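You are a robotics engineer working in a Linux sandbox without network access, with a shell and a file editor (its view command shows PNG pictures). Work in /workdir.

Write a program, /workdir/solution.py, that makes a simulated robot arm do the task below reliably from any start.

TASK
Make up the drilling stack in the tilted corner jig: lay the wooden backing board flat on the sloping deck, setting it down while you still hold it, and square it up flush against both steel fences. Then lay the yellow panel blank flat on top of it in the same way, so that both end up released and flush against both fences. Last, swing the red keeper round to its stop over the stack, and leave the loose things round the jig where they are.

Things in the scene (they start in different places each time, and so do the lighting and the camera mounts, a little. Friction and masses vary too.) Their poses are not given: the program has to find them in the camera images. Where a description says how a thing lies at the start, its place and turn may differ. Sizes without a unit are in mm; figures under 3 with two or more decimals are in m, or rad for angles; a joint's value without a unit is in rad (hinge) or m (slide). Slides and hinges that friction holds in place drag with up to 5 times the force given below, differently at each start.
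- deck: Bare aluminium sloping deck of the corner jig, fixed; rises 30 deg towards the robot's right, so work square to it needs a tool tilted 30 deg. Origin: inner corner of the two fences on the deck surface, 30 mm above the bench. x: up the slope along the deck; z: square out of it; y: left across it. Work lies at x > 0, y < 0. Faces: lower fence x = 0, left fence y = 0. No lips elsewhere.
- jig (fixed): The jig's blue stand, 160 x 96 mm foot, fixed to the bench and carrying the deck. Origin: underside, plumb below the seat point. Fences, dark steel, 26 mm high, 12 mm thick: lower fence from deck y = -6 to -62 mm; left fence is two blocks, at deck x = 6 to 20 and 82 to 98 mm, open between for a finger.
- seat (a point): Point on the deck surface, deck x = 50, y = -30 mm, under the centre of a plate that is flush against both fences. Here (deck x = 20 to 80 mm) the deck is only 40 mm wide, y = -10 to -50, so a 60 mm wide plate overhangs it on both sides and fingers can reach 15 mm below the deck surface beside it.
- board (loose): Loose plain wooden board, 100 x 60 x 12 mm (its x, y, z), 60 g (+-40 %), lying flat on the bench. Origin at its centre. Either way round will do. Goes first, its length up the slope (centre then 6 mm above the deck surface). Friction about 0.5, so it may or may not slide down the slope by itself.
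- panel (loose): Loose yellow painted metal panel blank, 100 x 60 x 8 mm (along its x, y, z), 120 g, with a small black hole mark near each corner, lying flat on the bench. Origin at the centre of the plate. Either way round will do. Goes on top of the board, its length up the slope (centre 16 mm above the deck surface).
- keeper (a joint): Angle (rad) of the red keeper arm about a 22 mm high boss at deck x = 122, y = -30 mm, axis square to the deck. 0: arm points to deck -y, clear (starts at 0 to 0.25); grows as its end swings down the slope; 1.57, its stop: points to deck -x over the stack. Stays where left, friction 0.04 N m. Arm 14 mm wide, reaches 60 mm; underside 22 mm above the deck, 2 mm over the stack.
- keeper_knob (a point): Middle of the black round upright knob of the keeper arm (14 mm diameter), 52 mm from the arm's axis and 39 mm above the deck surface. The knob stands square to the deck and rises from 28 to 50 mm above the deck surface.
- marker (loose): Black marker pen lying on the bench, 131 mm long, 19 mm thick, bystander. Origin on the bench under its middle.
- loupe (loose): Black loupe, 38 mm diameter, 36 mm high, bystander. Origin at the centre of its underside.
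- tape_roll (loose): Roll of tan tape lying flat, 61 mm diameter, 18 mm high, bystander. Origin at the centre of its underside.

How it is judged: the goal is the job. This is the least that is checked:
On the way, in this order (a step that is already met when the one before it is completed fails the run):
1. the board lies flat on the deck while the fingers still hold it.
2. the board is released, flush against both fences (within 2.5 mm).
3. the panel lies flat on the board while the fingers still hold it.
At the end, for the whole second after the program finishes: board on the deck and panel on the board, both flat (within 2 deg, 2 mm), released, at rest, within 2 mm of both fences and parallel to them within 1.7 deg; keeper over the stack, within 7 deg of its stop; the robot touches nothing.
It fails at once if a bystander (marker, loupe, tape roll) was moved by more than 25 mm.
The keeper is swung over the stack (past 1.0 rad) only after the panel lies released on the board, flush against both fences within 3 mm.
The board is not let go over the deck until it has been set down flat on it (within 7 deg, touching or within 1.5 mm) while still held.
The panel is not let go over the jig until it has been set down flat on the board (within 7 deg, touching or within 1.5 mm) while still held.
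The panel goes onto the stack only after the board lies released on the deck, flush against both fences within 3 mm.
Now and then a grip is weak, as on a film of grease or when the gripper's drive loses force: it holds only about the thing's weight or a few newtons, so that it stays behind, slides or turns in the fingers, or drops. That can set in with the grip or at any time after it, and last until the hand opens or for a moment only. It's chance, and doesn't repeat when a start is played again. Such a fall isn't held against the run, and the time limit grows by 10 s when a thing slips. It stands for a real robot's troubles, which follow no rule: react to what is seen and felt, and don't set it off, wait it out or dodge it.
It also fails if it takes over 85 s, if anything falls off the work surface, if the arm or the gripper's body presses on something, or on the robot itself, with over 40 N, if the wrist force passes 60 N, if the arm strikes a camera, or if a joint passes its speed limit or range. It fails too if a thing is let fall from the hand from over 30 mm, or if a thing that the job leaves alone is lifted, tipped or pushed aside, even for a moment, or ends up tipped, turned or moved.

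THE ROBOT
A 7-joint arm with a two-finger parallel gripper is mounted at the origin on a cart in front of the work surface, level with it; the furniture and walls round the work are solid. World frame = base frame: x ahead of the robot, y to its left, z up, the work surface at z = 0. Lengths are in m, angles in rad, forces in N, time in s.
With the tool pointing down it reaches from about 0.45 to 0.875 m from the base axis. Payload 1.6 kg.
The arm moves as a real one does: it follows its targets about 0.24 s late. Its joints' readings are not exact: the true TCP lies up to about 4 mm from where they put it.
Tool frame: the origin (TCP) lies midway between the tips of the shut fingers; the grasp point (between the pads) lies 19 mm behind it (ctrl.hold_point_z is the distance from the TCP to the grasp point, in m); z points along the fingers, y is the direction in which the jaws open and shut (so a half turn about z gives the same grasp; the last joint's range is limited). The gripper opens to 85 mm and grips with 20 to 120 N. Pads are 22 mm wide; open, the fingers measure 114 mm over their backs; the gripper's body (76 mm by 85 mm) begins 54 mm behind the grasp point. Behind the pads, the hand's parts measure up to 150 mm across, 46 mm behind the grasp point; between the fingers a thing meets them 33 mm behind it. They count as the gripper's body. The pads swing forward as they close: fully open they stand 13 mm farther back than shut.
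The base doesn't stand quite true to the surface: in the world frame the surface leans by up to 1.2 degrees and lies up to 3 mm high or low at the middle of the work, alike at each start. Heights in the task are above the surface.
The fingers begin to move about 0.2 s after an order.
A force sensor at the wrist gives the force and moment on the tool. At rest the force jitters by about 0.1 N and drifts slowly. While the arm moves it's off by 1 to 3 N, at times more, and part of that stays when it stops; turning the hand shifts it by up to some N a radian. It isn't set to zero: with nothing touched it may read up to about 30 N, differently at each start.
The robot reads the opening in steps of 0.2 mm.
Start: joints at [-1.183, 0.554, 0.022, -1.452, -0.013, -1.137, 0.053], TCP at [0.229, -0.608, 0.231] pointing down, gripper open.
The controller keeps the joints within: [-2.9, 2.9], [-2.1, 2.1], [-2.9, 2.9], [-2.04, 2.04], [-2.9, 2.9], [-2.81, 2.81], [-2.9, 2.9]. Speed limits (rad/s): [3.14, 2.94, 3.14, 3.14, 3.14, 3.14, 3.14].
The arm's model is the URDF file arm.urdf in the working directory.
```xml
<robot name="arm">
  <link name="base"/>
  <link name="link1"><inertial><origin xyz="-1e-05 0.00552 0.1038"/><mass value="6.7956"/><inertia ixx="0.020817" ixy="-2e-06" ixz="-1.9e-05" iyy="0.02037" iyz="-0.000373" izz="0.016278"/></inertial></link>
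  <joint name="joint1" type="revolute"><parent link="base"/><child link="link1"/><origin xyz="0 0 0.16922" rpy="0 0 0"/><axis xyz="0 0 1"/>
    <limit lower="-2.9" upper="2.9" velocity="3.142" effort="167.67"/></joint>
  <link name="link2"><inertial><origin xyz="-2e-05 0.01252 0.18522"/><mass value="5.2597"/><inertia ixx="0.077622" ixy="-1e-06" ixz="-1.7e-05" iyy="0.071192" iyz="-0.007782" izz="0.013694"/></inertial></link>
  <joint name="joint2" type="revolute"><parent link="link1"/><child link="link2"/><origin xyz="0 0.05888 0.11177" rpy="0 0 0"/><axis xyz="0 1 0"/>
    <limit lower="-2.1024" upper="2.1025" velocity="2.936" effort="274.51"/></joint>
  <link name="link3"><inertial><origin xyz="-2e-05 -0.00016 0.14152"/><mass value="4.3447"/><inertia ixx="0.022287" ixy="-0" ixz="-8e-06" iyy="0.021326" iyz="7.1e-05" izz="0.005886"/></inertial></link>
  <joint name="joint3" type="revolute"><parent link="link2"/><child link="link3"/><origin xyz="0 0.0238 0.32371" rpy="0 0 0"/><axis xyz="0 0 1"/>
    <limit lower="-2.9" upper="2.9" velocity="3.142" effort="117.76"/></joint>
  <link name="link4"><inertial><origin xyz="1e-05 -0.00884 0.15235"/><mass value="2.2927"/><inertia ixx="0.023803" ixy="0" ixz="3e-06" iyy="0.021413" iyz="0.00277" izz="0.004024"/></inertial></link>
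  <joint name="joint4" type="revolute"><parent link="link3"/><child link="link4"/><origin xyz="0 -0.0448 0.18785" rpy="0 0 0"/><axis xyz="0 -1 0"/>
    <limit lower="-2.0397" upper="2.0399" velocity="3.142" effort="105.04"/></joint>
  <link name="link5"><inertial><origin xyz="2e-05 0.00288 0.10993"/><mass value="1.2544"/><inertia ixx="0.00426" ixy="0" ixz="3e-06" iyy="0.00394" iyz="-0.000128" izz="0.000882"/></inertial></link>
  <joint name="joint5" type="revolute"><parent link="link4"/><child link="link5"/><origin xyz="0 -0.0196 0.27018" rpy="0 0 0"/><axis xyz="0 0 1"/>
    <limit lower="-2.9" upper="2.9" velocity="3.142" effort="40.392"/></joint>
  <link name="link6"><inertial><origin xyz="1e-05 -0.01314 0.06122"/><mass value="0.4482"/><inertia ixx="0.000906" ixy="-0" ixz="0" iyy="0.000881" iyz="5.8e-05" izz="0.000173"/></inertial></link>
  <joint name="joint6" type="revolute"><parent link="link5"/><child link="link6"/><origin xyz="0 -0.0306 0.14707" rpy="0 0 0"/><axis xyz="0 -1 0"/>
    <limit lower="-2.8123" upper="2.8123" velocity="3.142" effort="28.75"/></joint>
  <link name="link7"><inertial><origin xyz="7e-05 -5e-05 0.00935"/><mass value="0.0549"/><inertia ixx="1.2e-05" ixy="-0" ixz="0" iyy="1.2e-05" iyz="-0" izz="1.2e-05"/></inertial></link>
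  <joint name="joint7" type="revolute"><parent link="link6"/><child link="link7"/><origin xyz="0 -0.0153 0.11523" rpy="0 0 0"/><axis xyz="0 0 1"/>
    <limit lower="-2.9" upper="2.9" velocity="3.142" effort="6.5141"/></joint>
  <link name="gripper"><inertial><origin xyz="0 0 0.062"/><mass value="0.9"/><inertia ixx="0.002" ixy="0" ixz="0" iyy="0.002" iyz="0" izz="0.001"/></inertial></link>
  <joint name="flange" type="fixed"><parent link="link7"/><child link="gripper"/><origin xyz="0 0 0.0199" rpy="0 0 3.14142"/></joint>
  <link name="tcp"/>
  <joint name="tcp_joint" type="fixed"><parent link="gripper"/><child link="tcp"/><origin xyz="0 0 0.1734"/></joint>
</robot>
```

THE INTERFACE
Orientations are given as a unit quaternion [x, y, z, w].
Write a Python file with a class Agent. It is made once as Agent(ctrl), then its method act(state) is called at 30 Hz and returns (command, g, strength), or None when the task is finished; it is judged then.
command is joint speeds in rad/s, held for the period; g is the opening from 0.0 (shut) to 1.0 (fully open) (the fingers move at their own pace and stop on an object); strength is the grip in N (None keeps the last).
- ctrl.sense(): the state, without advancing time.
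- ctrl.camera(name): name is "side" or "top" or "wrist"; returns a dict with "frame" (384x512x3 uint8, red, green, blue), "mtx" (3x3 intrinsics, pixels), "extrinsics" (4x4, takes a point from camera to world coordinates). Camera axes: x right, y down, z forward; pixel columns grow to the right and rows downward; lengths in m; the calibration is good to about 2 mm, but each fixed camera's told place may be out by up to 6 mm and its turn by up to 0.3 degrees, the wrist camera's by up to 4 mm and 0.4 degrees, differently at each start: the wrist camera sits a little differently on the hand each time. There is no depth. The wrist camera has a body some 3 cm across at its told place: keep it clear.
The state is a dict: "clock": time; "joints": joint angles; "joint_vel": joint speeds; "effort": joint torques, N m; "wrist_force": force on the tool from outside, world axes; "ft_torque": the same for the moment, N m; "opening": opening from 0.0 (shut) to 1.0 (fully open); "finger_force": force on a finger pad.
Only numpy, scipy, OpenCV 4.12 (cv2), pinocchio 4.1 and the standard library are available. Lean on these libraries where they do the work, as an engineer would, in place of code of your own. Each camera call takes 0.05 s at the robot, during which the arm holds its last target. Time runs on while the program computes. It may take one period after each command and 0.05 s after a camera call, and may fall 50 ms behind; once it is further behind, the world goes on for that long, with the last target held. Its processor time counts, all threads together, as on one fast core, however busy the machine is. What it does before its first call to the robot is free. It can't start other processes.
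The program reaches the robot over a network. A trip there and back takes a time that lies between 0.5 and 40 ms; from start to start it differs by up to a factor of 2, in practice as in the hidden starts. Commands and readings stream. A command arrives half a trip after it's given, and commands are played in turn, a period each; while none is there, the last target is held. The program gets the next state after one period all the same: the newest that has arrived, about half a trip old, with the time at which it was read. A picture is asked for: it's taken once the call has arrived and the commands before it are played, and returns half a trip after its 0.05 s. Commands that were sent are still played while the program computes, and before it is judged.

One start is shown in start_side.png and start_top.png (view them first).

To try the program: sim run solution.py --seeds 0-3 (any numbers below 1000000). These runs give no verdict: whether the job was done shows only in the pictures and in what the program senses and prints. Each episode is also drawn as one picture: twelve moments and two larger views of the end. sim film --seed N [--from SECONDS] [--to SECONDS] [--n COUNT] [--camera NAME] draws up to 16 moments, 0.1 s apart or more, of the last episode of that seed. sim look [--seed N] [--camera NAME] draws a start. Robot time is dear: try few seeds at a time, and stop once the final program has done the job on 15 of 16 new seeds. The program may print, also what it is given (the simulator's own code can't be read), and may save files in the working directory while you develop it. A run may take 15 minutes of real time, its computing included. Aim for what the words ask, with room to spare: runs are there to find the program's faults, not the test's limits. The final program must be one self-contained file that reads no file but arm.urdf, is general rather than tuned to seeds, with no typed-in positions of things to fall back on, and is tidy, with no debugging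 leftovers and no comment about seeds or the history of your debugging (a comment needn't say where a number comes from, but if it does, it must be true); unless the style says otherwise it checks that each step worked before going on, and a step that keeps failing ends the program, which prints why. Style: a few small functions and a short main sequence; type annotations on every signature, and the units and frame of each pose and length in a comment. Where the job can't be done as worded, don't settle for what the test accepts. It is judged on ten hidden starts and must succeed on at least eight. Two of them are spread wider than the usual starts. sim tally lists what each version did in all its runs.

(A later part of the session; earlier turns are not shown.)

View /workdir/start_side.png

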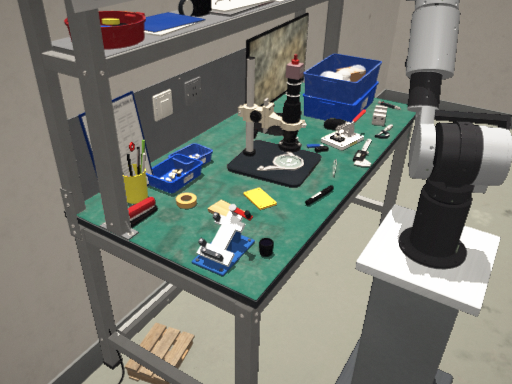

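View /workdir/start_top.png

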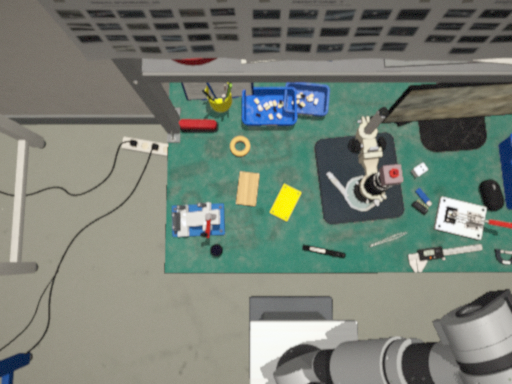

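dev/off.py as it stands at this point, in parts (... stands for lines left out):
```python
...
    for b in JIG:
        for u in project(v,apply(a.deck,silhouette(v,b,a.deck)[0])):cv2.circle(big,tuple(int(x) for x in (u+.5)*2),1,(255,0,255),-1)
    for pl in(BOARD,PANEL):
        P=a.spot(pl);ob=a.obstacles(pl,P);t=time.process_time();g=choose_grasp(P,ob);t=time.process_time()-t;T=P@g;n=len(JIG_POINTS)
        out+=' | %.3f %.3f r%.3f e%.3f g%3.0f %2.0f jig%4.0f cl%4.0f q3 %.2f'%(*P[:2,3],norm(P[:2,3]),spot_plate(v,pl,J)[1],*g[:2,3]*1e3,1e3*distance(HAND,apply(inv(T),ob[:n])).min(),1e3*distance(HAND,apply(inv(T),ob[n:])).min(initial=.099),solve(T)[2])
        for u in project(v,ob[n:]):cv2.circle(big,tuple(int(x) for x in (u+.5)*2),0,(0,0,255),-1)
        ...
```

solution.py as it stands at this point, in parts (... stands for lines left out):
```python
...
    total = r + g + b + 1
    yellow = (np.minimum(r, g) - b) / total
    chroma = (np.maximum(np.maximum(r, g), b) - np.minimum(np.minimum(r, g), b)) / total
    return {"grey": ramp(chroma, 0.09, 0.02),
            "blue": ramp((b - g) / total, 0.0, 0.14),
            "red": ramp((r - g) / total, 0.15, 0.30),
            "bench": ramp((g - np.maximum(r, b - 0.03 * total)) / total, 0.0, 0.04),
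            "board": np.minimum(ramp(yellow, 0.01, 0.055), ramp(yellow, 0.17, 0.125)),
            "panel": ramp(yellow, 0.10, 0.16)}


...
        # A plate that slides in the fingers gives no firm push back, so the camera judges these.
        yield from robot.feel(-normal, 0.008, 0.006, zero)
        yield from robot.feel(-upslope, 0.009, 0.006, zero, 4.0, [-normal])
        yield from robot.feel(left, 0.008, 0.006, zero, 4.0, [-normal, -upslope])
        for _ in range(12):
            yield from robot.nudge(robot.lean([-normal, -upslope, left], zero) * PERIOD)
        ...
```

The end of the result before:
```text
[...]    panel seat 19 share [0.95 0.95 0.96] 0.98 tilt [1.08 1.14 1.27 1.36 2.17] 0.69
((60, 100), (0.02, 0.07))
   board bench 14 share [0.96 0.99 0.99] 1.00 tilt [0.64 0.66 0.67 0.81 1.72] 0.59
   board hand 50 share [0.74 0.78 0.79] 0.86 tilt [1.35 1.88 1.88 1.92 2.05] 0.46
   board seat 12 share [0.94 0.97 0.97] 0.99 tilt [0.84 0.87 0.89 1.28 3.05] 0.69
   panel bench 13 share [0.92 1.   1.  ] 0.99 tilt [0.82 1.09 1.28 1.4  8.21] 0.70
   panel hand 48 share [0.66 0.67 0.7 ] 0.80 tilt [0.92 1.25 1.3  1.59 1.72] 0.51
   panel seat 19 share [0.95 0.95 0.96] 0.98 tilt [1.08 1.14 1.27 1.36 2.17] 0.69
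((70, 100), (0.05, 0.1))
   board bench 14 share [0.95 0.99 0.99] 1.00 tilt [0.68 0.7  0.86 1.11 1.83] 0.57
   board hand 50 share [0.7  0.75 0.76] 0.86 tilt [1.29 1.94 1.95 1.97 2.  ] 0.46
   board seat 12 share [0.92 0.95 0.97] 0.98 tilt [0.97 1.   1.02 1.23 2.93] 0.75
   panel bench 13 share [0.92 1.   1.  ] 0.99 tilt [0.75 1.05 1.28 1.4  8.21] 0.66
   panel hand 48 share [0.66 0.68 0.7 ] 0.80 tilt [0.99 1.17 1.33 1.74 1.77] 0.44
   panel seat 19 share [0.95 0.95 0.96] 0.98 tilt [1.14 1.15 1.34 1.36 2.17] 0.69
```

```bash
cd /workdir; python3 - <<'E'
exec(open('dev/ed.py').read())
rep("""    return {"grey":""","""    warm = np.minimum(ramp(r, 50, 88), ramp((r - b) / total, 0.03, 0.075))  # not just glare
    return {"grey":""")
rep('''"board": np.minimum(ramp(yellow, 0.01, 0.055), ramp(yellow, 0.17, 0.125)),''','''"board": np.min([warm, ramp(yellow, 0.01, 0.055), ramp(yellow, 0.17, 0.125)], axis=0),''')
rep('''"panel": ramp(yellow, 0.10, 0.16)}''','''"panel": np.minimum(warm, ramp(yellow, 0.10, 0.16))}''')
rep("zero, 4.0, [-normal, -upslope])","zero, 3.0, [-normal, -upslope])")
save()
t=open('dev/off.py').read()
t=t.replace("ob=a.obstacles(pl,P);t=time.process_time();g=choose_grasp(P,ob);t=time.process_time()-t;T=P@g","ob=a.obstacles(pl,P,P);t=time.process_time();T=choose_grasp(P,ob);t=time.process_time()-t;g=inv(P)@T")
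open('dev/off.py','w').write(t)
E
OMP_NUM_THREADS=1 python3 dev/off.py | tail -40 | cut -c1-190; OMP_NUM_THREADS=1 python3 dev/t3.py | head -7
```

```bash
cd /workdir; wc -l solution.py; awk 'length>100{print FILENAME": "FNR}' solution.py; sed -n '300,$p' solution.py | head -260
```

```bash
cd /workdir; sed -n '560,$p' solution.py
```

```text
 1 jig 0.571 0.304  -75 c0.34 q3 0.00 q7 -2.02 True | 0.593 0.072 r0.597 e0.011 g  0  0 jig  66 cl  16 q3 0.00 | 0.435 0.127 r0.453 e0.011 g -0  0 jig  28 cl  99 q3 -0.39 0.18
 2 jig 0.551 0.279  -98 c0.38 q3 0.00 q7 -1.79 True | 0.486 0.140 r0.506 e0.012 g -0 -2 jig   7 cl  12 q3 0.00 | 0.561 0.038 r0.562 e0.011 g  0  0 jig  71 cl  16 q3 0.00 0.08
 3 jig 0.485 0.307  -84 c0.46 q3 0.00 q7 -1.83 True | 0.606 0.115 r0.617 e0.009 g  0  0 jig  60 cl  18 q3 0.00 | 0.441 0.095 r0.451 e0.002 g  0  0 jig  52 cl  36 q3 -0.41 0.11
 4 jig 0.507 0.194  -98 c0.46 q3 0.00 q7 -1.78 True | 0.645 0.089 r0.651 e0.008 g  0  0 jig  39 cl  54 q3 0.00 | 0.437 0.030 r0.439 e0.005 g  0  0 jig  38 cl  53 q3 -0.54 0.19
 5 jig 0.463 0.273  -92 c0.46 q3 0.00 q7 -1.74 True | 0.521 0.041 r0.523 e0.009 g  0  0 jig  57 cl  45 q3 0.00 | 0.608 0.144 r0.625 e0.006 g  0 -0 jig  66 cl  29 q3 0.00 0.15
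 6 jig 0.435 0.259  -90 c0.45 q3 0.00 q7 -1.73 True | 0.442 0.055 r0.445 e0.005 g  0  0 jig  28 cl  38 q3 -0.47 | 0.577 0.100 r0.585 e0.005 g  0  0 jig  76 cl  54 q3 0.00 0.15
 7 jig 0.421 0.316  -93 c0.44 q3 0.00 q7 -1.66 True | 0.455 0.056 r0.459 e0.009 g -0  0 jig  82 cl  99 q3 -0.35 | 0.502 0.154 r0.525 e0.008 g  0  0 jig  36 cl  34 q3 0.00 0.15
 8 jig 0.425 0.295  -79 c0.42 q3 0.00 q7 -1.80 True | 0.502 0.119 r0.516 e0.006 g  0  0 jig  20 cl  99 q3 0.00 | 0.662 0.066 r0.666 e0.008 g  0  0 jig 152 cl  41 q3 0.00 0.15
 9 jig 0.581 0.194  -79 c0.40 q3 0.00 q7 -2.03 True | 0.419 0.091 r0.428 e0.008 g -0  0 jig  46 cl  54 q3 -0.66 | 0.591 0.029 r0.592 e0.007 g  0  0 jig  12 cl  29 q3 0.00 0.08
10 jig 0.569 0.316  -96 c0.33 q3 0.00 q7 -1.82 True | 0.500 0.155 r0.524 e0.014 g  0  0 jig  24 cl  52 q3 0.00 | 0.550 0.016 r0.550 e0.013 g -0 -0 jig 133 cl  99 q3 0.00 0.08
11 jig 0.502 0.239 -101 c0.39 q3 0.00 q7 -1.72 True | 0.533 0.048 r0.535 e0.014 g  0  0 jig  19 cl  54 q3 0.00 | 0.641 0.147 r0.658 e0.011 g  0 -0 jig  20 cl  54 q3 0.00 0.15
12 jig 0.386 0.323  -93 c0.41 q3 0.00 q7 -1.62 True | 0.503 0.131 r0.520 e0.006 g -0  0 jig  78 cl  99 q3 0.00 | 0.442 0.021 r0.443 e0.003 g  0  0 jig 117 cl  26 q3 -0.50 0.18
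13 jig 0.410 0.309  -92 c0.43 q3 0.00 q7 -1.66 True | 0.583 0.121 r0.595 e0.010 g  0  0 jig  84 cl  16 q3 0.00 | 0.475 0.055 r0.478 e0.003 g  0  0 jig  96 cl  54 q3 -0.18 0.10
14 jig 0.568 0.286  -76 c0.41 q3 0.00 q7 -2.01 True | 0.564 0.109 r0.574 e0.011 g  0  0 jig  19 cl  53 q3 0.00 | 0.444 0.146 r0.467 e0.009 g  0 -0 jig   8 cl  54 q3 -0.27 0.17
15 jig 0.589 0.303  -99 c0.35 q3 0.00 q7 -1.82 True | 0.428 0.130 r0.447 e0.006 g -0  0 jig  57 cl  99 q3 -0.45 | 0.647 0.047 r0.649 e0.004 g  0 -0 jig  77 cl  54 q3 0.00 0.15
16 jig 0.523 0.252  -92 c0.44 q3 0.00 q7 -1.82 True | 0.452 0.113 r0.466 e0.007 g  0  0 jig   8 cl   9 q3 -0.28 | 0.485 0.001 r0.485 e0.006 g  0  0 jig  77 cl  11 q3 -0.12 0.10
17 jig 0.538 0.267  -90 c0.35 q3 0.00 q7 -1.85 True | 0.476 0.084 r0.484 e0.013 g  0  0 jig  27 cl  20 q3 -0.14 | 0.578 0.006 r0.578 e0.010 g  0  0 jig  87 cl  34 q3 0.00 0.16
18 jig 0.537 0.328  -98 c0.42 q3 0.00 q7 -1.76 True | 0.429 0.133 r0.449 e0.008 g  0  0 jig  40 cl  99 q3 -0.43 | 0.541 0.061 r0.545 e0.008 g  0  0 jig  74 cl  54 q3 0.00 0.15
19 jig 0.497 0.302  -99 c0.39 q3 0.00 q7 -1.71 True | 0.446 0.096 r0.456 e0.008 g  0  0 jig  37 cl  29 q3 -0.37 | 0.644 0.148 r0.661 e0.007 g -0  0 jig  58 cl  99 q3 0.00 0.15
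20 jig 0.431 0.295  -84 c0.44 q3 0.00 q7 -1.76 True | 0.469 0.056 r0.472 e0.006 g  0  0 jig  78 cl  54 q3 -0.23 | 0.599 0.080 r0.604 e0.015 g -0  0 jig  96 cl  16 q3 0.00 0.15
21 jig 0.405 0.308  -98 c0.44 q3 0.00 q7 -1.61 True | 0.500 0.068 r0.505 e0.009 g  0  0 jig  74 cl  36 q3 0.00 | 0.608 0.161 r0.629 e0.007 g  0  0 jig 112 cl  15 q3 0.00 0.08
22 jig 0.385 0.314  -81 c0.43 q3 0.00 q7 -1.73 True | 0.459 0.091 r0.468 e0.006 g  0  0 jig  67 cl  27 q3 -0.27 | 0.607 0.157 r0.628 e0.006 g -0  0 jig  93 cl  99 q3 0.00 0.15
23 jig 0.470 0.191  -96 c0.38 q3 0.00 q7 -1.76 True | 0.631 0.117 r0.641 e0.015 g  0  0 jig  39 cl  54 q3 0.00 | 0.468 0.022 r0.469 e0.012 g  0 -0 jig  18 cl  50 q3 -0.26 0.10
24 jig 0.551 0.274  -87 c0.43 q3 0.00 q7 -1.90 True | 0.525 0.113 r0.537 e0.004 g  0  0 jig   9 cl  19 q3 0.00 | 0.479 0.005 r0.479 e0.005 g  0  0 jig 108 cl  18 q3 -0.17 0.10
25 jig 0.499 0.319  -90 c0.38 q3 0.00 q7 -1.79 True | 0.596 0.083 r0.602 e0.018 g  0  0 jig  78 cl  46 q3 0.00 | 0.455 0.028 r0.456 e0.009 g  0  0 jig 125 cl  15 q3 -0.37 0.11
26 jig 0.518 0.258  -81 c0.42 q3 0.00 q7 -1.91 True | 0.541 0.092 r0.549 e0.007 g -0  0 jig  15 cl  29 q3 0.00 | 0.666 0.039 r0.668 e0.006 g  0  0 jig  87 cl  54 q3 0.00 0.15
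27 jig 0.596 0.159  -90 c0.42 q3 0.00 q7 -1.97 True | 0.441 0.051 r0.444 e0.007 g  0  0 jig   9 cl  99 q3 -0.49 | 0.388 0.169 r0.423 e0.008 g -0  0 jig  53 cl  54 q3 -0.74 0.13
28 jig 0.534 0.306  -99 c0.40 q3 0.00 q7 -1.75 True | 0.660 0.165 r0.680 e0.011 g  0  0 jig  32 cl  44 q3 0.00 | 0.450 0.025 r0.450 e0.007 g -0 -0 jig 100 cl  29 q3 -0.42 0.18
29 jig 0.398 0.302  -92 c0.45 q3 0.00 q7 -1.65 True | 0.524 0.135 r0.541 e0.010 g  0  0 jig  50 cl  54 q3 0.00 | 0.438 0.007 r0.438 e0.006 g -0 -0 jig 111 cl  23 q3 -0.55 0.19
30 jig 0.449 0.255  -84 c0.43 q3 0.00 q7 -1.80 True | 0.481 0.105 r0.492 e0.009 g  0 -2 jig   7 cl  18 q3 -0.07 | 0.681 0.154 r0.698 e0.009 g  0  0 jig 108 cl  15 q3 0.00 0.15
31 jig 0.471 0.148  -87 c0.42 q3 -0.34 q7 -1.85 True | 0.618 0.109 r0.628 e0.010 g  0  0 jig  45 cl  19 q3 0.00 | 0.465 -0.002 r0.465 e0.004 g  0 -2 jig   5 cl  11 q3 -0.29 0.11
32 jig 0.586 0.266  -92 c0.41 q3 0.00 q7 -1.89 True | 0.414 0.090 r0.424 e0.006 g  0 -0 jig  78 cl  99 q3 -0.72 | 0.672 0.073 r0.676 e0.006 g  0 -0 jig  34 cl  29 q3 0.00 0.15
33 jig 0.438 0.290  -92 c0.47 q3 0.00 q7 -1.70 True | 0.636 0.112 r0.646 e0.006 g -0 -0 jig  89 cl  54 q3 0.00 | 0.497 0.111 r0.509 e0.005 g  0  0 jig  31 cl  39 q3 0.00 0.08
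34 jig 0.414 0.313  -81 c0.34 q3 0.00 q7 -1.77 True | 0.466 0.050 r0.469 e0.009 g  0 -0 jig 100 cl  99 q3 -0.26 | 0.560 0.173 r0.586 e0.006 g  0  0 jig  50 cl  20 q3 0.00 0.15
35 jig 0.449 0.310  -73 c0.36 q3 0.00 q7 -1.88 True | 0.468 0.063 r0.473 e0.008 g -0  0 jig  69 cl  16 q3 -0.23 | 0.655 0.146 r0.671 e0.006 g  0  0 jig  74 cl  99 q3 0.00 0.15
36 jig 0.434 0.252  -90 c0.42 q3 0.00 q7 -1.73 True | 0.459 0.010 r0.459 e0.009 g  0 -0 jig  64 cl  50 q3 -0.34 | 0.541 0.135 r0.558 e0.006 g  0  0 jig  15 cl  19 q3 0.00 0.16
37 jig 0.482 0.292  -81 c0.40 q3 0.00 q7 -1.86 True | 0.593 0.112 r0.603 e0.009 g  0  0 jig  47 cl  42 q3 0.00 | 0.425 0.128 r0.444 e0.006 g  0  0 jig  20 cl  99 q3 -0.48 0.14
38 jig 0.459 0.288  -82 c0.46 q3 0.00 q7 -1.82 True | 0.465 0.109 r0.478 e0.007 g  0 -0 jig  26 cl  45 q3 -0.19 | 0.543 0.035 r0.544 e0.005 g  0  0 jig  83 cl  54 q3 0.00 0.15
39 jig 0.552 0.219  -92 c0.45 q3 0.00 q7 -1.87 True | 0.417 0.084 r0.426 e0.006 g -0 -0 jig  15 cl  99 q3 -0.70 | 0.628 0.052 r0.630 e0.007 g -0  0 jig  33 cl  54 q3 0.00 0.15
40 jig 0.444 0.234  -98 c0.44 q3 0.00 q7 -1.68 True | 0.452 0.021 r0.452 e0.007 g  0  0 jig  41 cl  99 q3 -0.40 | 0.595 0.053 r0.597 e0.007 g  0  0 jig 105 cl  19 q3 0.00 0.15
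None
   board bench 14 share [0.99 0.99 0.99] 1.00 tilt [0.68 0.7  0.71 0.75 1.92] 0.55
   board hand 50 share [0.69 0.81 0.81] 0.87 tilt [1.21 1.96 2.   2.23 2.32] 0.42
   board seat 12 share [0.92 0.94 0.97] 0.98 tilt [0.67 0.71 0.85 1.46 3.05] 0.64
   panel bench 13 share [0.92 1.   1.  ] 0.99 tilt [0.75 1.04 1.28 1.34 8.21] 0.68
   panel hand 48 share [0.66 0.7  0.71] 0.81 tilt [0.94 1.2  1.4  1.44 1.57] 0.45
   panel seat 19 share [0.95 0.95 0.96] 0.98 tilt [1.13 1.18 1.26 1.4  2.17] 0.70
```

```text
892 solution.py
        if length < width:
            length, width, degrees = width, length, degrees + 90
        filled = np.sqrt(cv2.contourArea(flat.astype(np.float32)) / (0.1 * PLATE_WIDTH))
        error = abs(length - 0.1) + abs(width - PLATE_WIDTH) + 0.1 * abs(filled - 1)
        if error < best[1]:
            best = floor @ frame((x, y, 0), (0, 0, np.radians(degrees))), error
    return best


def keeper_angle(view: View, deck: Array) -> float:
    """The keeper's joint angle as a wrist view shows it."""
    angles = np.arange(-0.1, 1.75, 0.01)
    scores = contrast(view, KEEPER, np.array([deck @ keeper_frame(a) for a in angles]))
    if scores.max() < 0.15:
        raise GiveUp("the wrist camera does not show the keeper")
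    pose, _ = fit(view, KEEPER, deck @ keeper_frame(angles[scores.argmax()]), (0, 0, 0, 0, 0, 0.2))
    return -heading(inv(deck) @ pose)


# ---------------------------------------------------------------- arm and hand

PERIOD = 1 / 30
LAG = 0.2  # a little under the time by which the arm trails its target
MODEL = pin.buildModelFromUrdf("arm.urdf")
DATA, TCP = MODEL.createData(), MODEL.getFrameId("tcp")
JOINT_LIMITS = np.array([2.85, 2.05, 2.85, 2.025, 2.85, 2.75, 2.8])
JOINT_SPEEDS = np.array([1.5, 1.2, 1.5, 1.5, 1.8, 1.8, 2.3])  # rad/s
ELBOW_STOP = -2.02
POSTURE = np.array([0.4, 0.6, 0.0, -1.8, 0.0, -0.8, 0.0])  # seed for the inverse kinematics
CRUISE = 0.175  # TCP height at which a held plate clears the jig
SHELF_X = 0.63  # greatest world x of the TCP at that height; beyond, the wrist nears the shelf
CAMERA_X, CAMERA_Y = 0.70, -0.06  # world: beyond these the wrist camera nears tall furniture
# Bearing, radius and height of the TCP on its way in, over the tall things on the bench.
WAY_IN = [(-0.8, 0.46, 0.42), (-0.3, 0.42, 0.45), (0.1, 0.44, 0.41)]
ASIDE = (1.1, 0.56, 0.25)  # likewise, where the arm hides nothing from the top camera

FACING = frame(turn=(0, np.pi, 0))  # tool onto an xy plane, camera on the plane's -x side
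HALF_TURN = frame(turn=(0, 0, np.pi))
FULL_OPENING, NARROW_OPENING, FORK_OPENING = 0.085, 0.070, 0.026
GRIP_OPENING = 0.046  # ordered while gripping: jaws that lose a plate stop short of shutting
GRIP_FORCE = 50.0
FRICTION = 0.5  # of a plate on the jig
TIP_GAP = 0.002  # from the fingertips to the underside of a held plate
MAX_OFF_CENTRE = 0.013  # grip offset along a plate that lets a finger into the left fence's gap
# Tool frame: what the hand at its narrow opening sweeps as it advances along z.
HAND = [box("finger", (-11, 11), (35, 50), (-300, -8)),
        box("finger", (-11, 11), (-50, -35), (-300, -8)),
        box("links", (-20, 20), (-69, 69), (-300, -45)),
        box("body", (-40, 40), (-43, 43), (-300, -70)),
        box("camera", (0, 97), (0, 40), (-300, -120))]


def tip_setback(opening: float) -> float:
    """How far behind the TCP the fingertips stand: the pads swing on 57 mm links."""
    return 0.057 - np.sqrt(0.057 ** 2 - (opening / 2 - 0.005) ** 2)


GRIP = FACING @ frame((0, 0, tip_setback(PLATE_WIDTH) - TIP_GAP))  # tool pose, plate frame


def tool_pose(joints: Array) -> Array:
    """Forward kinematics."""
    pin.framesForwardKinematics(MODEL, DATA, joints)
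    return DATA.oMf[TCP].homogeneous


def newton(pose: Array, seed: Array, locked: int, value: float) -> Array:
    """Joints near `seed` for a tool pose, with one joint locked at a value; nan if none."""
    joints, free = seed.copy(), np.arange(7) != locked
    joints[locked] = value
    for _ in range(30):
        error = pin.log6(inv(tool_pose(joints)) @ pose).vector
        if abs(error).max() < 1e-6:
            return joints
        step = np.linalg.solve(pin.computeFrameJacobian(MODEL, DATA, joints, TCP)[:, free], error)
        joints[free] += step / max(1, abs(step).max() / 0.4)
    return np.full(7, np.nan)


def solve(pose: Array, seed: Array = POSTURE) -> Array:
    """Inverse kinematics: elbow straight up, or swung left where that alone gets close enough."""
    joints = newton(pose, seed, 2, 0.0)
    if joints[3] < ELBOW_STOP:
        joints = newton(pose, newton(pose, joints, 2, -0.5), 3, ELBOW_STOP)
    joints[6] = (joints[6] + np.pi) % (2 * np.pi) - np.pi
    return joints


def allowed(joints: Array) -> bool:
    """Whether joint positions exist and are safely within range."""
    return bool((abs(joints) < JOINT_LIMITS).all())


def pointing_down(bearing: float, radius: float, height: float) -> Array:
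    """Upright tool pose at cylindrical world coordinates, camera outwards."""
    return frame(turn=(0, 0, bearing)) @ frame((radius, 0, height)) @ HALF_TURN @ FACING


def backed(pose: Array, length: float) -> Array:
    """A tool pose drawn back along the fingers."""
    return pose @ frame((0, 0, -length))


def cruising(pose: Array) -> Array:
    """A tool pose drawn back to the height at which it is safe to travel."""
    high = backed(pose, max(CRUISE - pose[2, 3], 0) / max(-pose[2, 2], 0.5))
    high[0, 3] = min(high[0, 3], SHELF_X)
    return high


def straight_path(start: Array, goal: Array) -> list[Array]:
    """Joint waypoints that take the TCP straight to a pose, the last joint not passing its end."""
    end = solve(goal)
    if not allowed(end):
        raise Retry("a pose is out of the arm's reach")
    first, last = (tool_pose(np.r_[joints[:6], 0]) for joints in (start, end))
    turn = pin.log3(first[:3, :3].T @ last[:3, :3])
    path = [start]
    for u in np.linspace(0, 1, 13)[1:]:
        pose = first @ frame(turn=u * turn) @ frame(turn=(0, 0, start[6] + u * (end[6] - start[6])))
        pose[:3, 3] = first[:3, 3] + u * (last[:3, 3] - first[:3, 3])
        path.append(solve(pose, path[-1]))
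    return path[1:]


def grasp_merit(plate_pose: Array, tool: Array, obstacles: Array) -> float:
    """Room round the hand (m) at a tool pose, less allowances for what makes a grasp awkward."""
    joints = solve(tool)
    if not (allowed(joints) and abs(joints[2]) < 1.05 and allowed(solve(cruising(tool)))):
        return -np.inf
    room = min(distance(HAND, apply(inv(tool), obstacles)).min(), 0.008)
    local = inv(plate_pose) @ tool @ inv(GRIP)
    along, across = abs(local[:2, 3])
    camera = tool[:3, 3] + 0.09 * tool[:3, 0]
    astray = max(camera[0] - CAMERA_X, CAMERA_Y - camera[1], 0)
    return (room - 0.12 * along - 0.008 * (along > MAX_OFF_CENTRE) - 0.5 * across
            - 0.12 * tilt(local) - 0.1 * astray - 0.0005 * abs(joints[6] + 0.6))


def choose_grasp(plate_pose: Array, obstacles: Array) -> Array:
    """Tool pose for gripping a plate near its middle, clear of the obstacles (world points).

    Close to the base, where a square grasp is out of reach, the hand leans outwards a little.
    """
    offsets = product((0, -0.005, 0.005, -0.01, 0.01, -0.025, 0.025), (0, -0.002, 0.002))
    square = [plate_pose @ frame((x, y, 0)) @ turn @ GRIP
              for (x, y), turn in product(offsets, (np.eye(4), HALF_TURN))]
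    tangent = np.cross((0, 0, 1), plate_pose[:3, 3]) / norm(plate_pose[:2, 3])
    tools = [tool @ frame(turn=lean * tangent @ tool[:3, :3])
             for tool, lean in product(square, (0, 0.03, 0.06))]
    merits = [grasp_merit(plate_pose, tool, obstacles) for tool in tools]
    if max(merits) == -np.inf:
        raise Retry("it is out of the arm's reach")
    return tools[np.argmax(merits)]


class Robot:
    """Motions and senses. Methods that take time are generators of joint targets."""

    def __init__(self, ctrl: Any) -> None:
        self.ctrl = ctrl
        self.state = ctrl.sense()
        self.target = np.array(self.state["joints"], float)
        self.opening = FULL_OPENING  # as ordered
        self.carrying = False
        self.mount = inv(self.pose) @ ctrl.camera("wrist")["extrinsics"]  # as told, tool frame
        self.mount_error = np.eye(4)  # true wrist camera pose in its told frame

    @property
    def pose(self) -> Array:
        """Tool pose as the joints read it."""
        return tool_pose(np.array(self.state["joints"], float))

    @property
    def aim(self) -> Array:
        """Tool pose as ordered."""
        return tool_pose(self.target)

    @property
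    def force(self) -> Array:
        """Wrist force, world axes, with the sensor's offset in it."""
        return np.array(self.state["wrist_force"], float)

    def holds_plate(self) -> bool:
        """Whether something as wide as a plate keeps the jaws from closing as ordered."""
        width = self.state["opening"] * FULL_OPENING
        return self.opening == GRIP_OPENING and width > PLATE_WIDTH - 0.005

    def look(self, camera: str = "wrist") -> View:
        """Take a picture."""
        shot = self.ctrl.camera(camera)
        pose = shot["extrinsics"] @ (self.mount_error if camera == "wrist" else np.eye(4))
        return View(colour_maps(shot["frame"]), shot["mtx"], pose)

    def step(self, joints: Array) -> Steps:
        """Order a joint target for one period, watching for a lost plate."""
        if not allowed(joints) or abs(joints - self.target).max() > 2.7 * PERIOD:
            raise Retry("a move would take the arm past its limits")
        yield joints
        if self.carrying and not self.holds_plate():
            raise Retry("it slipped out of the fingers")

    def wait(self, seconds: float) -> Steps:
        """Hold the target."""
        for _ in range(round(seconds / PERIOD)):
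            yield from self.step(self.target)

    def follow(self, waypoints: list[Array], speed: float) -> Steps:
        """Pass through joint waypoints from rest to rest, the TCP no faster than `speed` m/s."""
        path = np.array([self.target, *waypoints])
        if not allowed(path):
            raise Retry("a path leaves the arm's reach")
        tips = np.array([tool_pose(joints)[:3, 3] for joints in path])
        legs = np.maximum((abs(np.diff(path, axis=0)) / JOINT_SPEEDS).max(1),
                          norm(np.diff(tips, axis=0), axis=1) / speed) + 1e-6
        curve = PchipInterpolator(np.r_[0, np.cumsum(legs)] / legs.sum(), path)
        count = int(max(np.pi / 2 * legs.sum(), 0.9 * np.sqrt(legs.sum())) / PERIOD) + 1
        for joints in curve(0.5 - 0.5 * np.cos(np.pi * np.arange(1, count + 1) / count)):
            yield from self.step(joints)

    def move(self, goal: Array, speed: float = 0.3) -> Steps:
        """Move straight to a tool pose."""
        yield from self.follow(straight_path(self.target, goal), speed)

    def travel(self, goal: Array) -> Steps:
        """Go up, across at cruising height and down to a tool pose."""
        yield from self.move(cruising(self.aim))
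        yield from self.move(cruising(goal), 0.3 if self.carrying else 0.45)
        yield from self.move(goal)

    def nudge(self, shift: Array) -> Steps:
        """Shift the tool's target by a small world vector within one period."""
        yield from self.step(solve(frame(shift) @ self.aim, self.target))

    def feel(self, direction: Array, reach: float, speed: float, zero: Array,
             limit: float = 3.0, leaning: Sequence[Array] = ()) -> Steps:
        """Creep along a world direction until `limit` newtons resist; returns whether they did.

        `zero` is the force reading with nothing touched. Along each direction in `leaning`
        a light contact is kept up on the way, and its friction is allowed for.
        """
        for _ in range(round((reach / speed + LAG) / PERIOD)):
            push = zero - self.force
            if push @ direction > limit + FRICTION * sum(max(push @ d, 0) for d in leaning):
                yield from self.nudge(-LAG * speed * direction)
                return True
            yield from self.nudge((speed * direction + self.lean(leaning, zero)) * PERIOD)
        return False

    def lean(self, directions: Iterable[Array], zero: Array) -> Array:
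        """World velocity that brings the push along each direction to 2 N."""
        return sum((0.0002 * (2.0 - (zero - self.force) @ d) * d for d in directions), np.zeros(3))

    def set_jaws(self, opening: float, seconds: float) -> Steps:
        """Order an opening and give the fingers time."""
        self.opening, self.carrying = opening, False
        yield from self.wait(seconds)


# ---------------------------------------------------------------- the job
```

```text

SPARE_TRIES = 4  # failed tries, of all steps together, after which the program gives up
OVERLOOK = frame((0.082, -0.030, 0.080)) @ FACING  # deck frame: no fence hides the stack
SIDELONG = frame((0.055, -0.035, 0.110), (0, 0, 1.2)) @ FACING  # deck frame: the hand turned
OVER_JIG, WITHIN_FENCES = 0.110, 0.020  # heights of a plate's lower end above the deck
NOSE_DOWN = 0.22  # pitch against the deck that keeps its upper end over the keeper meanwhile
FLUSH, SEATED, FLAT = 0.0016, 0.003, 0.07  # greatest gap, height and tilt of a plate, as seen


class Agent:
    """Runs the job, one joint target per call of `act`."""

    def __init__(self, ctrl: Any) -> None:
        self.robot = Robot(ctrl)
        self.deck = np.eye(4)
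        self.top = self.robot.look("top")  # the latest view from the top camera
        self.unstacked = [BOARD, PANEL]
        self.failures = 0
        self.homes: dict[Plate, Array] = {}  # where each plate lay at the start
        self.depth_doubt = 0.011  # greatest error of the wrist camera's heights, until touched
        self.keeper = 0.0  # joint angle
        self.steps = self.job()

    def act(self, state: dict[str, Any]) -> tuple[Array, float, float] | None:
        robot = self.robot
        robot.state = state
        try:
            target = next(self.steps)
        except StopIteration:
            return None
        except (GiveUp, Retry) as reason:
            print(f"Stopped: {reason}")
            return None
        speeds, robot.target = (target - robot.target) / PERIOD, target
        return speeds, robot.opening / FULL_OPENING, GRIP_FORCE

    def job(self) -> Steps:
        """The main sequence."""
        yield from self.survey()
        while self.unstacked:
            yield from self.stack(self.unstacked[0])
        yield from self.close_keeper()
        self.check_flush(PANEL, self.measure(PANEL, self.deck @ PANEL.seated))
        print("Done: both plates are stacked flush and the keeper is at its stop.")

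    def note_failure(self, reason: str) -> None:
        """Count a failed try, and give up after too many."""
        self.failures += 1
        if self.failures > SPARE_TRIES:
            raise GiveUp(f"too many failed tries; the last: {reason}")
        print(f"Trying again: {reason}.")

    def survey(self) -> Steps:
        """Measure the jig from two sides, which also calibrates the cameras."""
        robot = self.robot
        rough = spot_jig(self.top)
        way_in = [pointing_down(*point) for point in WAY_IN] + [cruising(rough @ SIDELONG)]
        yield from robot.follow([solve(pose) for pose in way_in], 1.0)
        views, decks = [], [rough]
        for viewpoint in (SIDELONG, OVERLOOK):
            yield from robot.move(decks[-1] @ viewpoint)
            yield from robot.wait(0.5)
            views.append(robot.look())
            decks.append(measure_jig(views[-1], decks[-1]))
        self.keeper = keeper_angle(views[-1], decks[-1])
        robot.mount_error = mount_error([view.pose for view in views], decks[1:])
        self.deck = views[-1].pose @ robot.mount_error @ inv(views[-1].pose) @ decks[-1]
        shift = (self.deck @ STAND - rough @ STAND)[:3, 3]
        self.top = self.top._replace(pose=frame(shift) @ self.top.pose)
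        self.homes = {plate: self.spot(plate) for plate in self.unstacked}

    def stack(self, plate: Plate) -> Steps:
        """One try at getting a plate flush into the corner from wherever it lies."""
        try:
            held = yield from self.pick(plate, self.spot(plate))
            held = yield from self.carry(plate, held)
            yield from self.lay(plate, held)
            self.check_flush(plate, self.measure(plate, self.deck @ plate.seated))
            self.unstacked.remove(plate)
        except Retry as reason:
            yield from self.free_hand(plate)
            self.note_failure(f"{plate.name}: {reason}")
            yield from self.clear_view()

    def check_flush(self, plate: Plate, pose: Array) -> None:
        """Raise Retry unless a plate at this pose lies flat in its place against both fences."""
        gap, height, slope = misfit(plate, inv(self.deck) @ pose)
        if gap > FLUSH or height > SEATED or slope > FLAT:
            raise Retry(f"the {plate.name} lies {1000 * gap:.1f} mm from a fence, "
                        f"{1000 * height:.1f} mm high and {np.degrees(slope):.1f} deg tilted")

    def floors(self, plate: Plate) -> list[Array]:
        """Poses of the planes that a plate may lie on: the bench and its place on the deck."""
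        return [self.deck @ STAND, self.deck @ plate.seated]

    def spot(self, plate: Plate) -> Array:
        """Rough pose of a plate from the top view."""
        (on_bench, bench_error), (on_deck, deck_error) = (
            spot_plate(self.top, plate, floor) for floor in self.floors(plate))
        if min(bench_error, deck_error) > 0.055:
            raise Retry(f"the top camera does not show the {plate.name}")
        over_jig = (abs((inv(self.deck @ STAND) @ on_deck)[:2, 3]) < (0.08, 0.05)).all()
        return on_deck if over_jig else on_bench

    def clear_view(self) -> Steps:
        """Move the arm aside and take a new top view."""
        yield from self.robot.travel(pointing_down(*ASIDE))
        yield from self.robot.wait(0.2)
        self.top = self.robot.look("top")._replace(pose=self.top.pose)

    def obstacles(self, plate: Plate, rough: Array, pose: Array) -> Array:
        """World points of the jig and of whatever else the top view shows round a plate.

        That view puts the plate at `rough`; what it shows is shifted to agree with `pose`.
        """
        plane = self.deck @ STAND @ frame((0, 0, 0.012))
        pixels = np.argwhere(self.top.colours["bench"] < 0.3)[:, ::-1]
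        clutter = apply(plane, unproject(self.top, pixels, plane))
        gap = distance(plate.boxes, apply(inv(rough), clutter))
        near = clutter[(gap > 0.008) & (gap < 0.04)] + (pose - rough)[:3, 3] * (1, 1, 0)
        return np.vstack([apply(self.deck, JIG_POINTS), near])

    def measure(self, plate: Plate, guess: Array) -> Array:
        """Pose of a loose plate from a new wrist view."""
        view = self.robot.look()
        guesses = [guess] + [spot_plate(view, plate, floor)[0] for floor in self.floors(plate)]
        pose, share = max((fit(view, plate.boxes, g) for g in guesses), key=lambda found: found[1])
        if share < 0.45:
            raise Retry("the wrist camera does not show it clearly")
        return pose if pose[:3, 0] @ guess[:3, 0] > 0 else pose @ HALF_TURN

    def approach(self, plate: Plate, rough: Array) -> Steps:
        """Hover over a loose plate and measure it; returns its pose, levelled if it lies flat."""
        obstacles = self.obstacles(plate, rough, rough)
        viewpoint = backed(choose_grasp(rough, obstacles), 0.07)
        while distance(HAND, apply(inv(viewpoint), obstacles)).min() < 0.008:
            viewpoint = backed(viewpoint, 0.02)
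        yield from self.robot.travel(viewpoint)
        yield from self.robot.wait(0.4)
        pose = self.measure(plate, rough)
        for floor in self.floors(plate):
            local = inv(floor) @ pose
            if tilt(local) < FLAT and abs(local[2, 3]) < 0.006:
                return floor @ frame(local[:3, 3], (0, 0, heading(local)))
        return pose

    def pick(self, plate: Plate, rough: Array) -> Steps:
        """Grip a loose plate; returns its expected pose in the tool frame."""
        robot = self.robot
        robot.opening = NARROW_OPENING
        pose = yield from self.approach(plate, rough)
        tool = choose_grasp(pose, self.obstacles(plate, rough, pose))
        if tool[:3, 0] @ robot.aim[:3, 0] < 0.9:  # a large turn is made high up
            yield from robot.travel(backed(tool, 0.07))
        yield from robot.move(backed(tool, 0.04))
        on_bench = inv(self.deck @ STAND) @ pose
        if tilt(on_bench) < FLAT and on_bench[2, 3] < 0.006:
            yield from self.touch_bench(tool)
        else:
            yield from self.reach_in(tool)
        yield from self.grip()
        return frame(((inv(tool) @ pose)[0, 3], 0, 0)) @ inv(GRIP)

    def touch_bench(self, tool: Array) -> Steps:
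        """Lower the open fingers to the bench at a tool pose, and rise to gripping height."""
        robot = self.robot
        rise = TIP_GAP + tip_setback(NARROW_OPENING) - tip_setback(PLATE_WIDTH)
        yield from robot.move(backed(tool, self.depth_doubt - rise), 0.1)
        yield from robot.wait(0.35)
        if not (yield from robot.feel(tool[:3, 2], 2 * self.depth_doubt, 0.007, robot.force)):
            raise Retry("the fingers did not meet the bench")
        farther = (inv(tool) @ robot.pose)[2, 3] - rise
        if abs(farther) > self.depth_doubt - 0.001:
            raise Retry("the fingers met something other than the bench")
        self.correct_depth(farther)
        yield from robot.move(backed(tool, -farther))
        yield from robot.wait(LAG)

    def correct_depth(self, farther: float) -> None:
        """Allow for things lying `farther` along the fingers than the wrist camera showed."""
        robot = self.robot
        robot.mount_error = frame(farther * robot.mount[2, :3]) @ robot.mount_error
        shift = frame(-farther * self.deck[:3, 2])  # the jig was measured square to its deck
        self.deck, self.top = shift @ self.deck, self.top._replace(pose=shift @ self.top.pose)
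        self.depth_doubt = 0.006

    def reach_in(self, tool: Array) -> Steps:
        """Advance the open fingers to a tool pose round a plate that is not flat on the bench."""
        robot = self.robot
        yield from robot.move(backed(tool, 0.02), 0.1)
        yield from robot.wait(0.35)
        blocked = yield from robot.feel(tool[:3, 2], 0.02 - 0.012 * LAG, 0.012, robot.force, 4.0)
        if blocked:
            yield from robot.move(backed(robot.pose, 0.004))

    def grip(self) -> Steps:
        """Shut the jaws, and afresh if they do not grip a plate firmly."""
        robot = self.robot
        for _ in range(3):
            yield from robot.set_jaws(GRIP_OPENING, 0.65)
            if robot.holds_plate() and robot.state["finger_force"] > 0.8 * GRIP_FORCE:
                robot.carrying = True
                return
            yield from robot.set_jaws(NARROW_OPENING, 0.7)
        raise Retry("the fingers got no firm grip on it")

    def in_hand(self, plate: Plate, expected: Array) -> Array:
        """Pose of the held plate in the tool frame, from a new wrist view."""
        robot = self.robot
        view = robot.look()._replace(pose=robot.mount @ robot.mount_error)
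        slid = np.array([expected @ frame((x, 0, 0)) for x in np.arange(-0.03, 0.031, 0.002)])
        guess = slid[contrast(view, plate.boxes, slid).argmax()]
        held, share = fit(view, plate.boxes, guess, (0.02, 0.004, 0.01, 0.001, 0.2, 0.01))
        if share < 0.35:
            raise Retry("it has shifted in the fingers")
        return held

    def check_hold(self, plate: Plate, expected: Array) -> Array:
        """As `in_hand`, but raise Retry unless the plate can go into the jig as it is held."""
        held = self.in_hand(plate, expected)
        if abs(held[0, 3]) > MAX_OFF_CENTRE or tilt(FACING @ held) > 0.2:
            raise Retry("it is held too far off centre or askew")
        return held

    def entry(self, height: float, pitch: float) -> Array:
        """A plate's pose on its way in: lower end `height` over the deck, upper end pitched up.

        The lower end comes down plumb behind the lower fence, which would catch the plate if
        it slipped, and ends up so that the plate is midway between that fence and the keeper.
        """
        room = 0.022 - 0.007 / np.cos(self.keeper) - 0.034 * np.tan(self.keeper)
        upslope = min(room / 2, 0.005) + (height - WITHIN_FENCES) * np.tan(SLOPE)
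        return self.deck @ frame((upslope, -0.004, height), (0, -pitch, 0)) @ frame(SEAT)

    def carry(self, plate: Plate, held: Array) -> Steps:
        """Bring the plate in between the fences; returns its pose in the tool frame."""
        robot = self.robot
        yield from robot.move(backed(robot.aim, 0.04), 0.15)
        held = self.check_hold(plate, held)
        if plate == PANEL and self.failures:
            yield from self.check_board()
        yield from robot.travel(self.entry(OVER_JIG, NOSE_DOWN) @ inv(held))
        held = self.check_hold(plate, held)
        yield from robot.move(self.entry(WITHIN_FENCES, NOSE_DOWN) @ inv(held), 0.2)
        yield from robot.move(self.entry(WITHIN_FENCES, 0) @ inv(held), 0.04)
        yield from robot.wait(0.4)
        if tilt(inv(held) @ self.check_hold(plate, held)) > FLAT:
            raise Retry("it turned in the fingers on the way into the jig")
        return held

    def check_board(self) -> Steps:
        """Make sure, by the end that shows past the held panel, that the board is still flush."""
        robot = self.robot
        yield from robot.travel(cruising(self.deck @ OVERLOOK))
        yield from robot.wait(0.3)
        pose, share = fit(robot.look(), BOARD.boxes, self.deck @ BOARD.seated,
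                          (0.01, 0.01, 0, 0, 0, 0.1))
        if share < 0.1 or misfit(BOARD, inv(self.deck) @ pose)[0] > FLUSH:
            self.unstacked.insert(0, BOARD)
            raise Retry("the board has been knocked")

    def lay(self, plate: Plate, held: Array) -> Steps:
        """Set the plate down, slide it to both fences, let go and draw back to look at it."""
        robot = self.robot
        upslope, left, normal = self.deck[:3, :3].T
        zero = robot.force
        if (yield from robot.feel(-normal, WITHIN_FENCES - plate.level - 0.008, 0.014, zero, 5.0)):
            raise Retry("it met something on the way down")
        # A plate that slides in the fingers gives no firm push back, so the camera judges these.
        yield from robot.feel(-normal, 0.008, 0.006, zero)
        yield from robot.feel(-upslope, 0.009, 0.006, zero, 4.0, [-normal])
        yield from robot.feel(left, 0.008, 0.006, zero, 3.0, [-normal, -upslope])
        for _ in range(12):
            yield from robot.nudge(robot.lean([-normal, -upslope, left], zero) * PERIOD)
        _, height, slope = misfit(plate, inv(self.deck) @ robot.pose @ self.in_hand(plate, held))
        if height > SEATED or slope > FLAT:
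            raise Retry("it does not lie flat")
        yield from robot.set_jaws(NARROW_OPENING + 0.004, 0.5)
        yield from self.draw_back()

    def draw_back(self) -> Steps:
        """Lift the empty hand off the deck and bring it to rest overlooking the stack."""
        robot = self.robot
        yield from robot.move(frame(0.035 * self.deck[:3, 2]) @ robot.aim, 0.15)
        robot.opening = FULL_OPENING
        yield from robot.move(self.deck @ OVERLOOK)
        yield from robot.wait(0.5)

    def free_hand(self, plate: Plate) -> Steps:
        """Back off after a failed try; a plate still in the hand is set down where it lay."""
        robot = self.robot
        robot.carrying = False
        yield from robot.move(backed(robot.aim, 0.04))
        if robot.holds_plate():
            tool = choose_grasp(self.homes[plate], apply(self.deck, JIG_POINTS))
            yield from robot.travel(backed(tool, 0.055))
            yield from robot.wait(0.4)
            yield from robot.feel(tool[:3, 2], 0.06, 0.011, robot.force, 4.0)
            yield from robot.set_jaws(NARROW_OPENING, 0.5)
            yield from robot.move(backed(robot.aim, 0.04), 0.15)

    def fork(self, angle: float) -> Array:
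        """Tool pose with the knob midway between the pads, at a keeper angle.

        The hand turns less than the keeper does, to spare the last joint's range.
        """
        skew = 0.38 * (KEEPER_STOP - angle)
        knob = frame((0, -KNOB_RADIUS, 0.035), (0, 0, np.pi / 2 - skew))
        return self.deck @ keeper_frame(angle) @ knob @ FACING

    def swing(self, angle: float) -> Steps:
        """Push the knob round with one pad, from a keeper angle until the stop is felt."""
        robot = self.robot
        play = (FORK_OPENING / 2 - 0.007) / KNOB_RADIUS  # angle by which the hand leads the knob
        robot.opening = FORK_OPENING
        yield from robot.move(backed(self.fork(angle), 0.04))
        yield from robot.move(self.fork(angle), 0.1)
        arc = np.linspace(angle, KEEPER_STOP + play - 0.12, 16)
        yield from robot.follow([solve(self.fork(a)) for a in arc], 0.07)
        yield from robot.wait(0.35)
        yield from robot.feel(self.deck[:3, 1], 0.010, 0.007, robot.force, 6.0)
        yield from robot.move(self.fork(KEEPER_STOP))
        yield from self.draw_back()

    def close_keeper(self) -> Steps:
        """Swing the keeper until the wrist camera shows it at its stop."""
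        angle = keeper_angle(self.robot.look(), self.deck)
        while True:
            yield from self.swing(angle)
            angle = keeper_angle(self.robot.look(), self.deck)
            if angle > KEEPER_STOP - 0.06:
                return
            self.note_failure(f"the keeper stands at {angle:.2f} rad, short of its stop")
```

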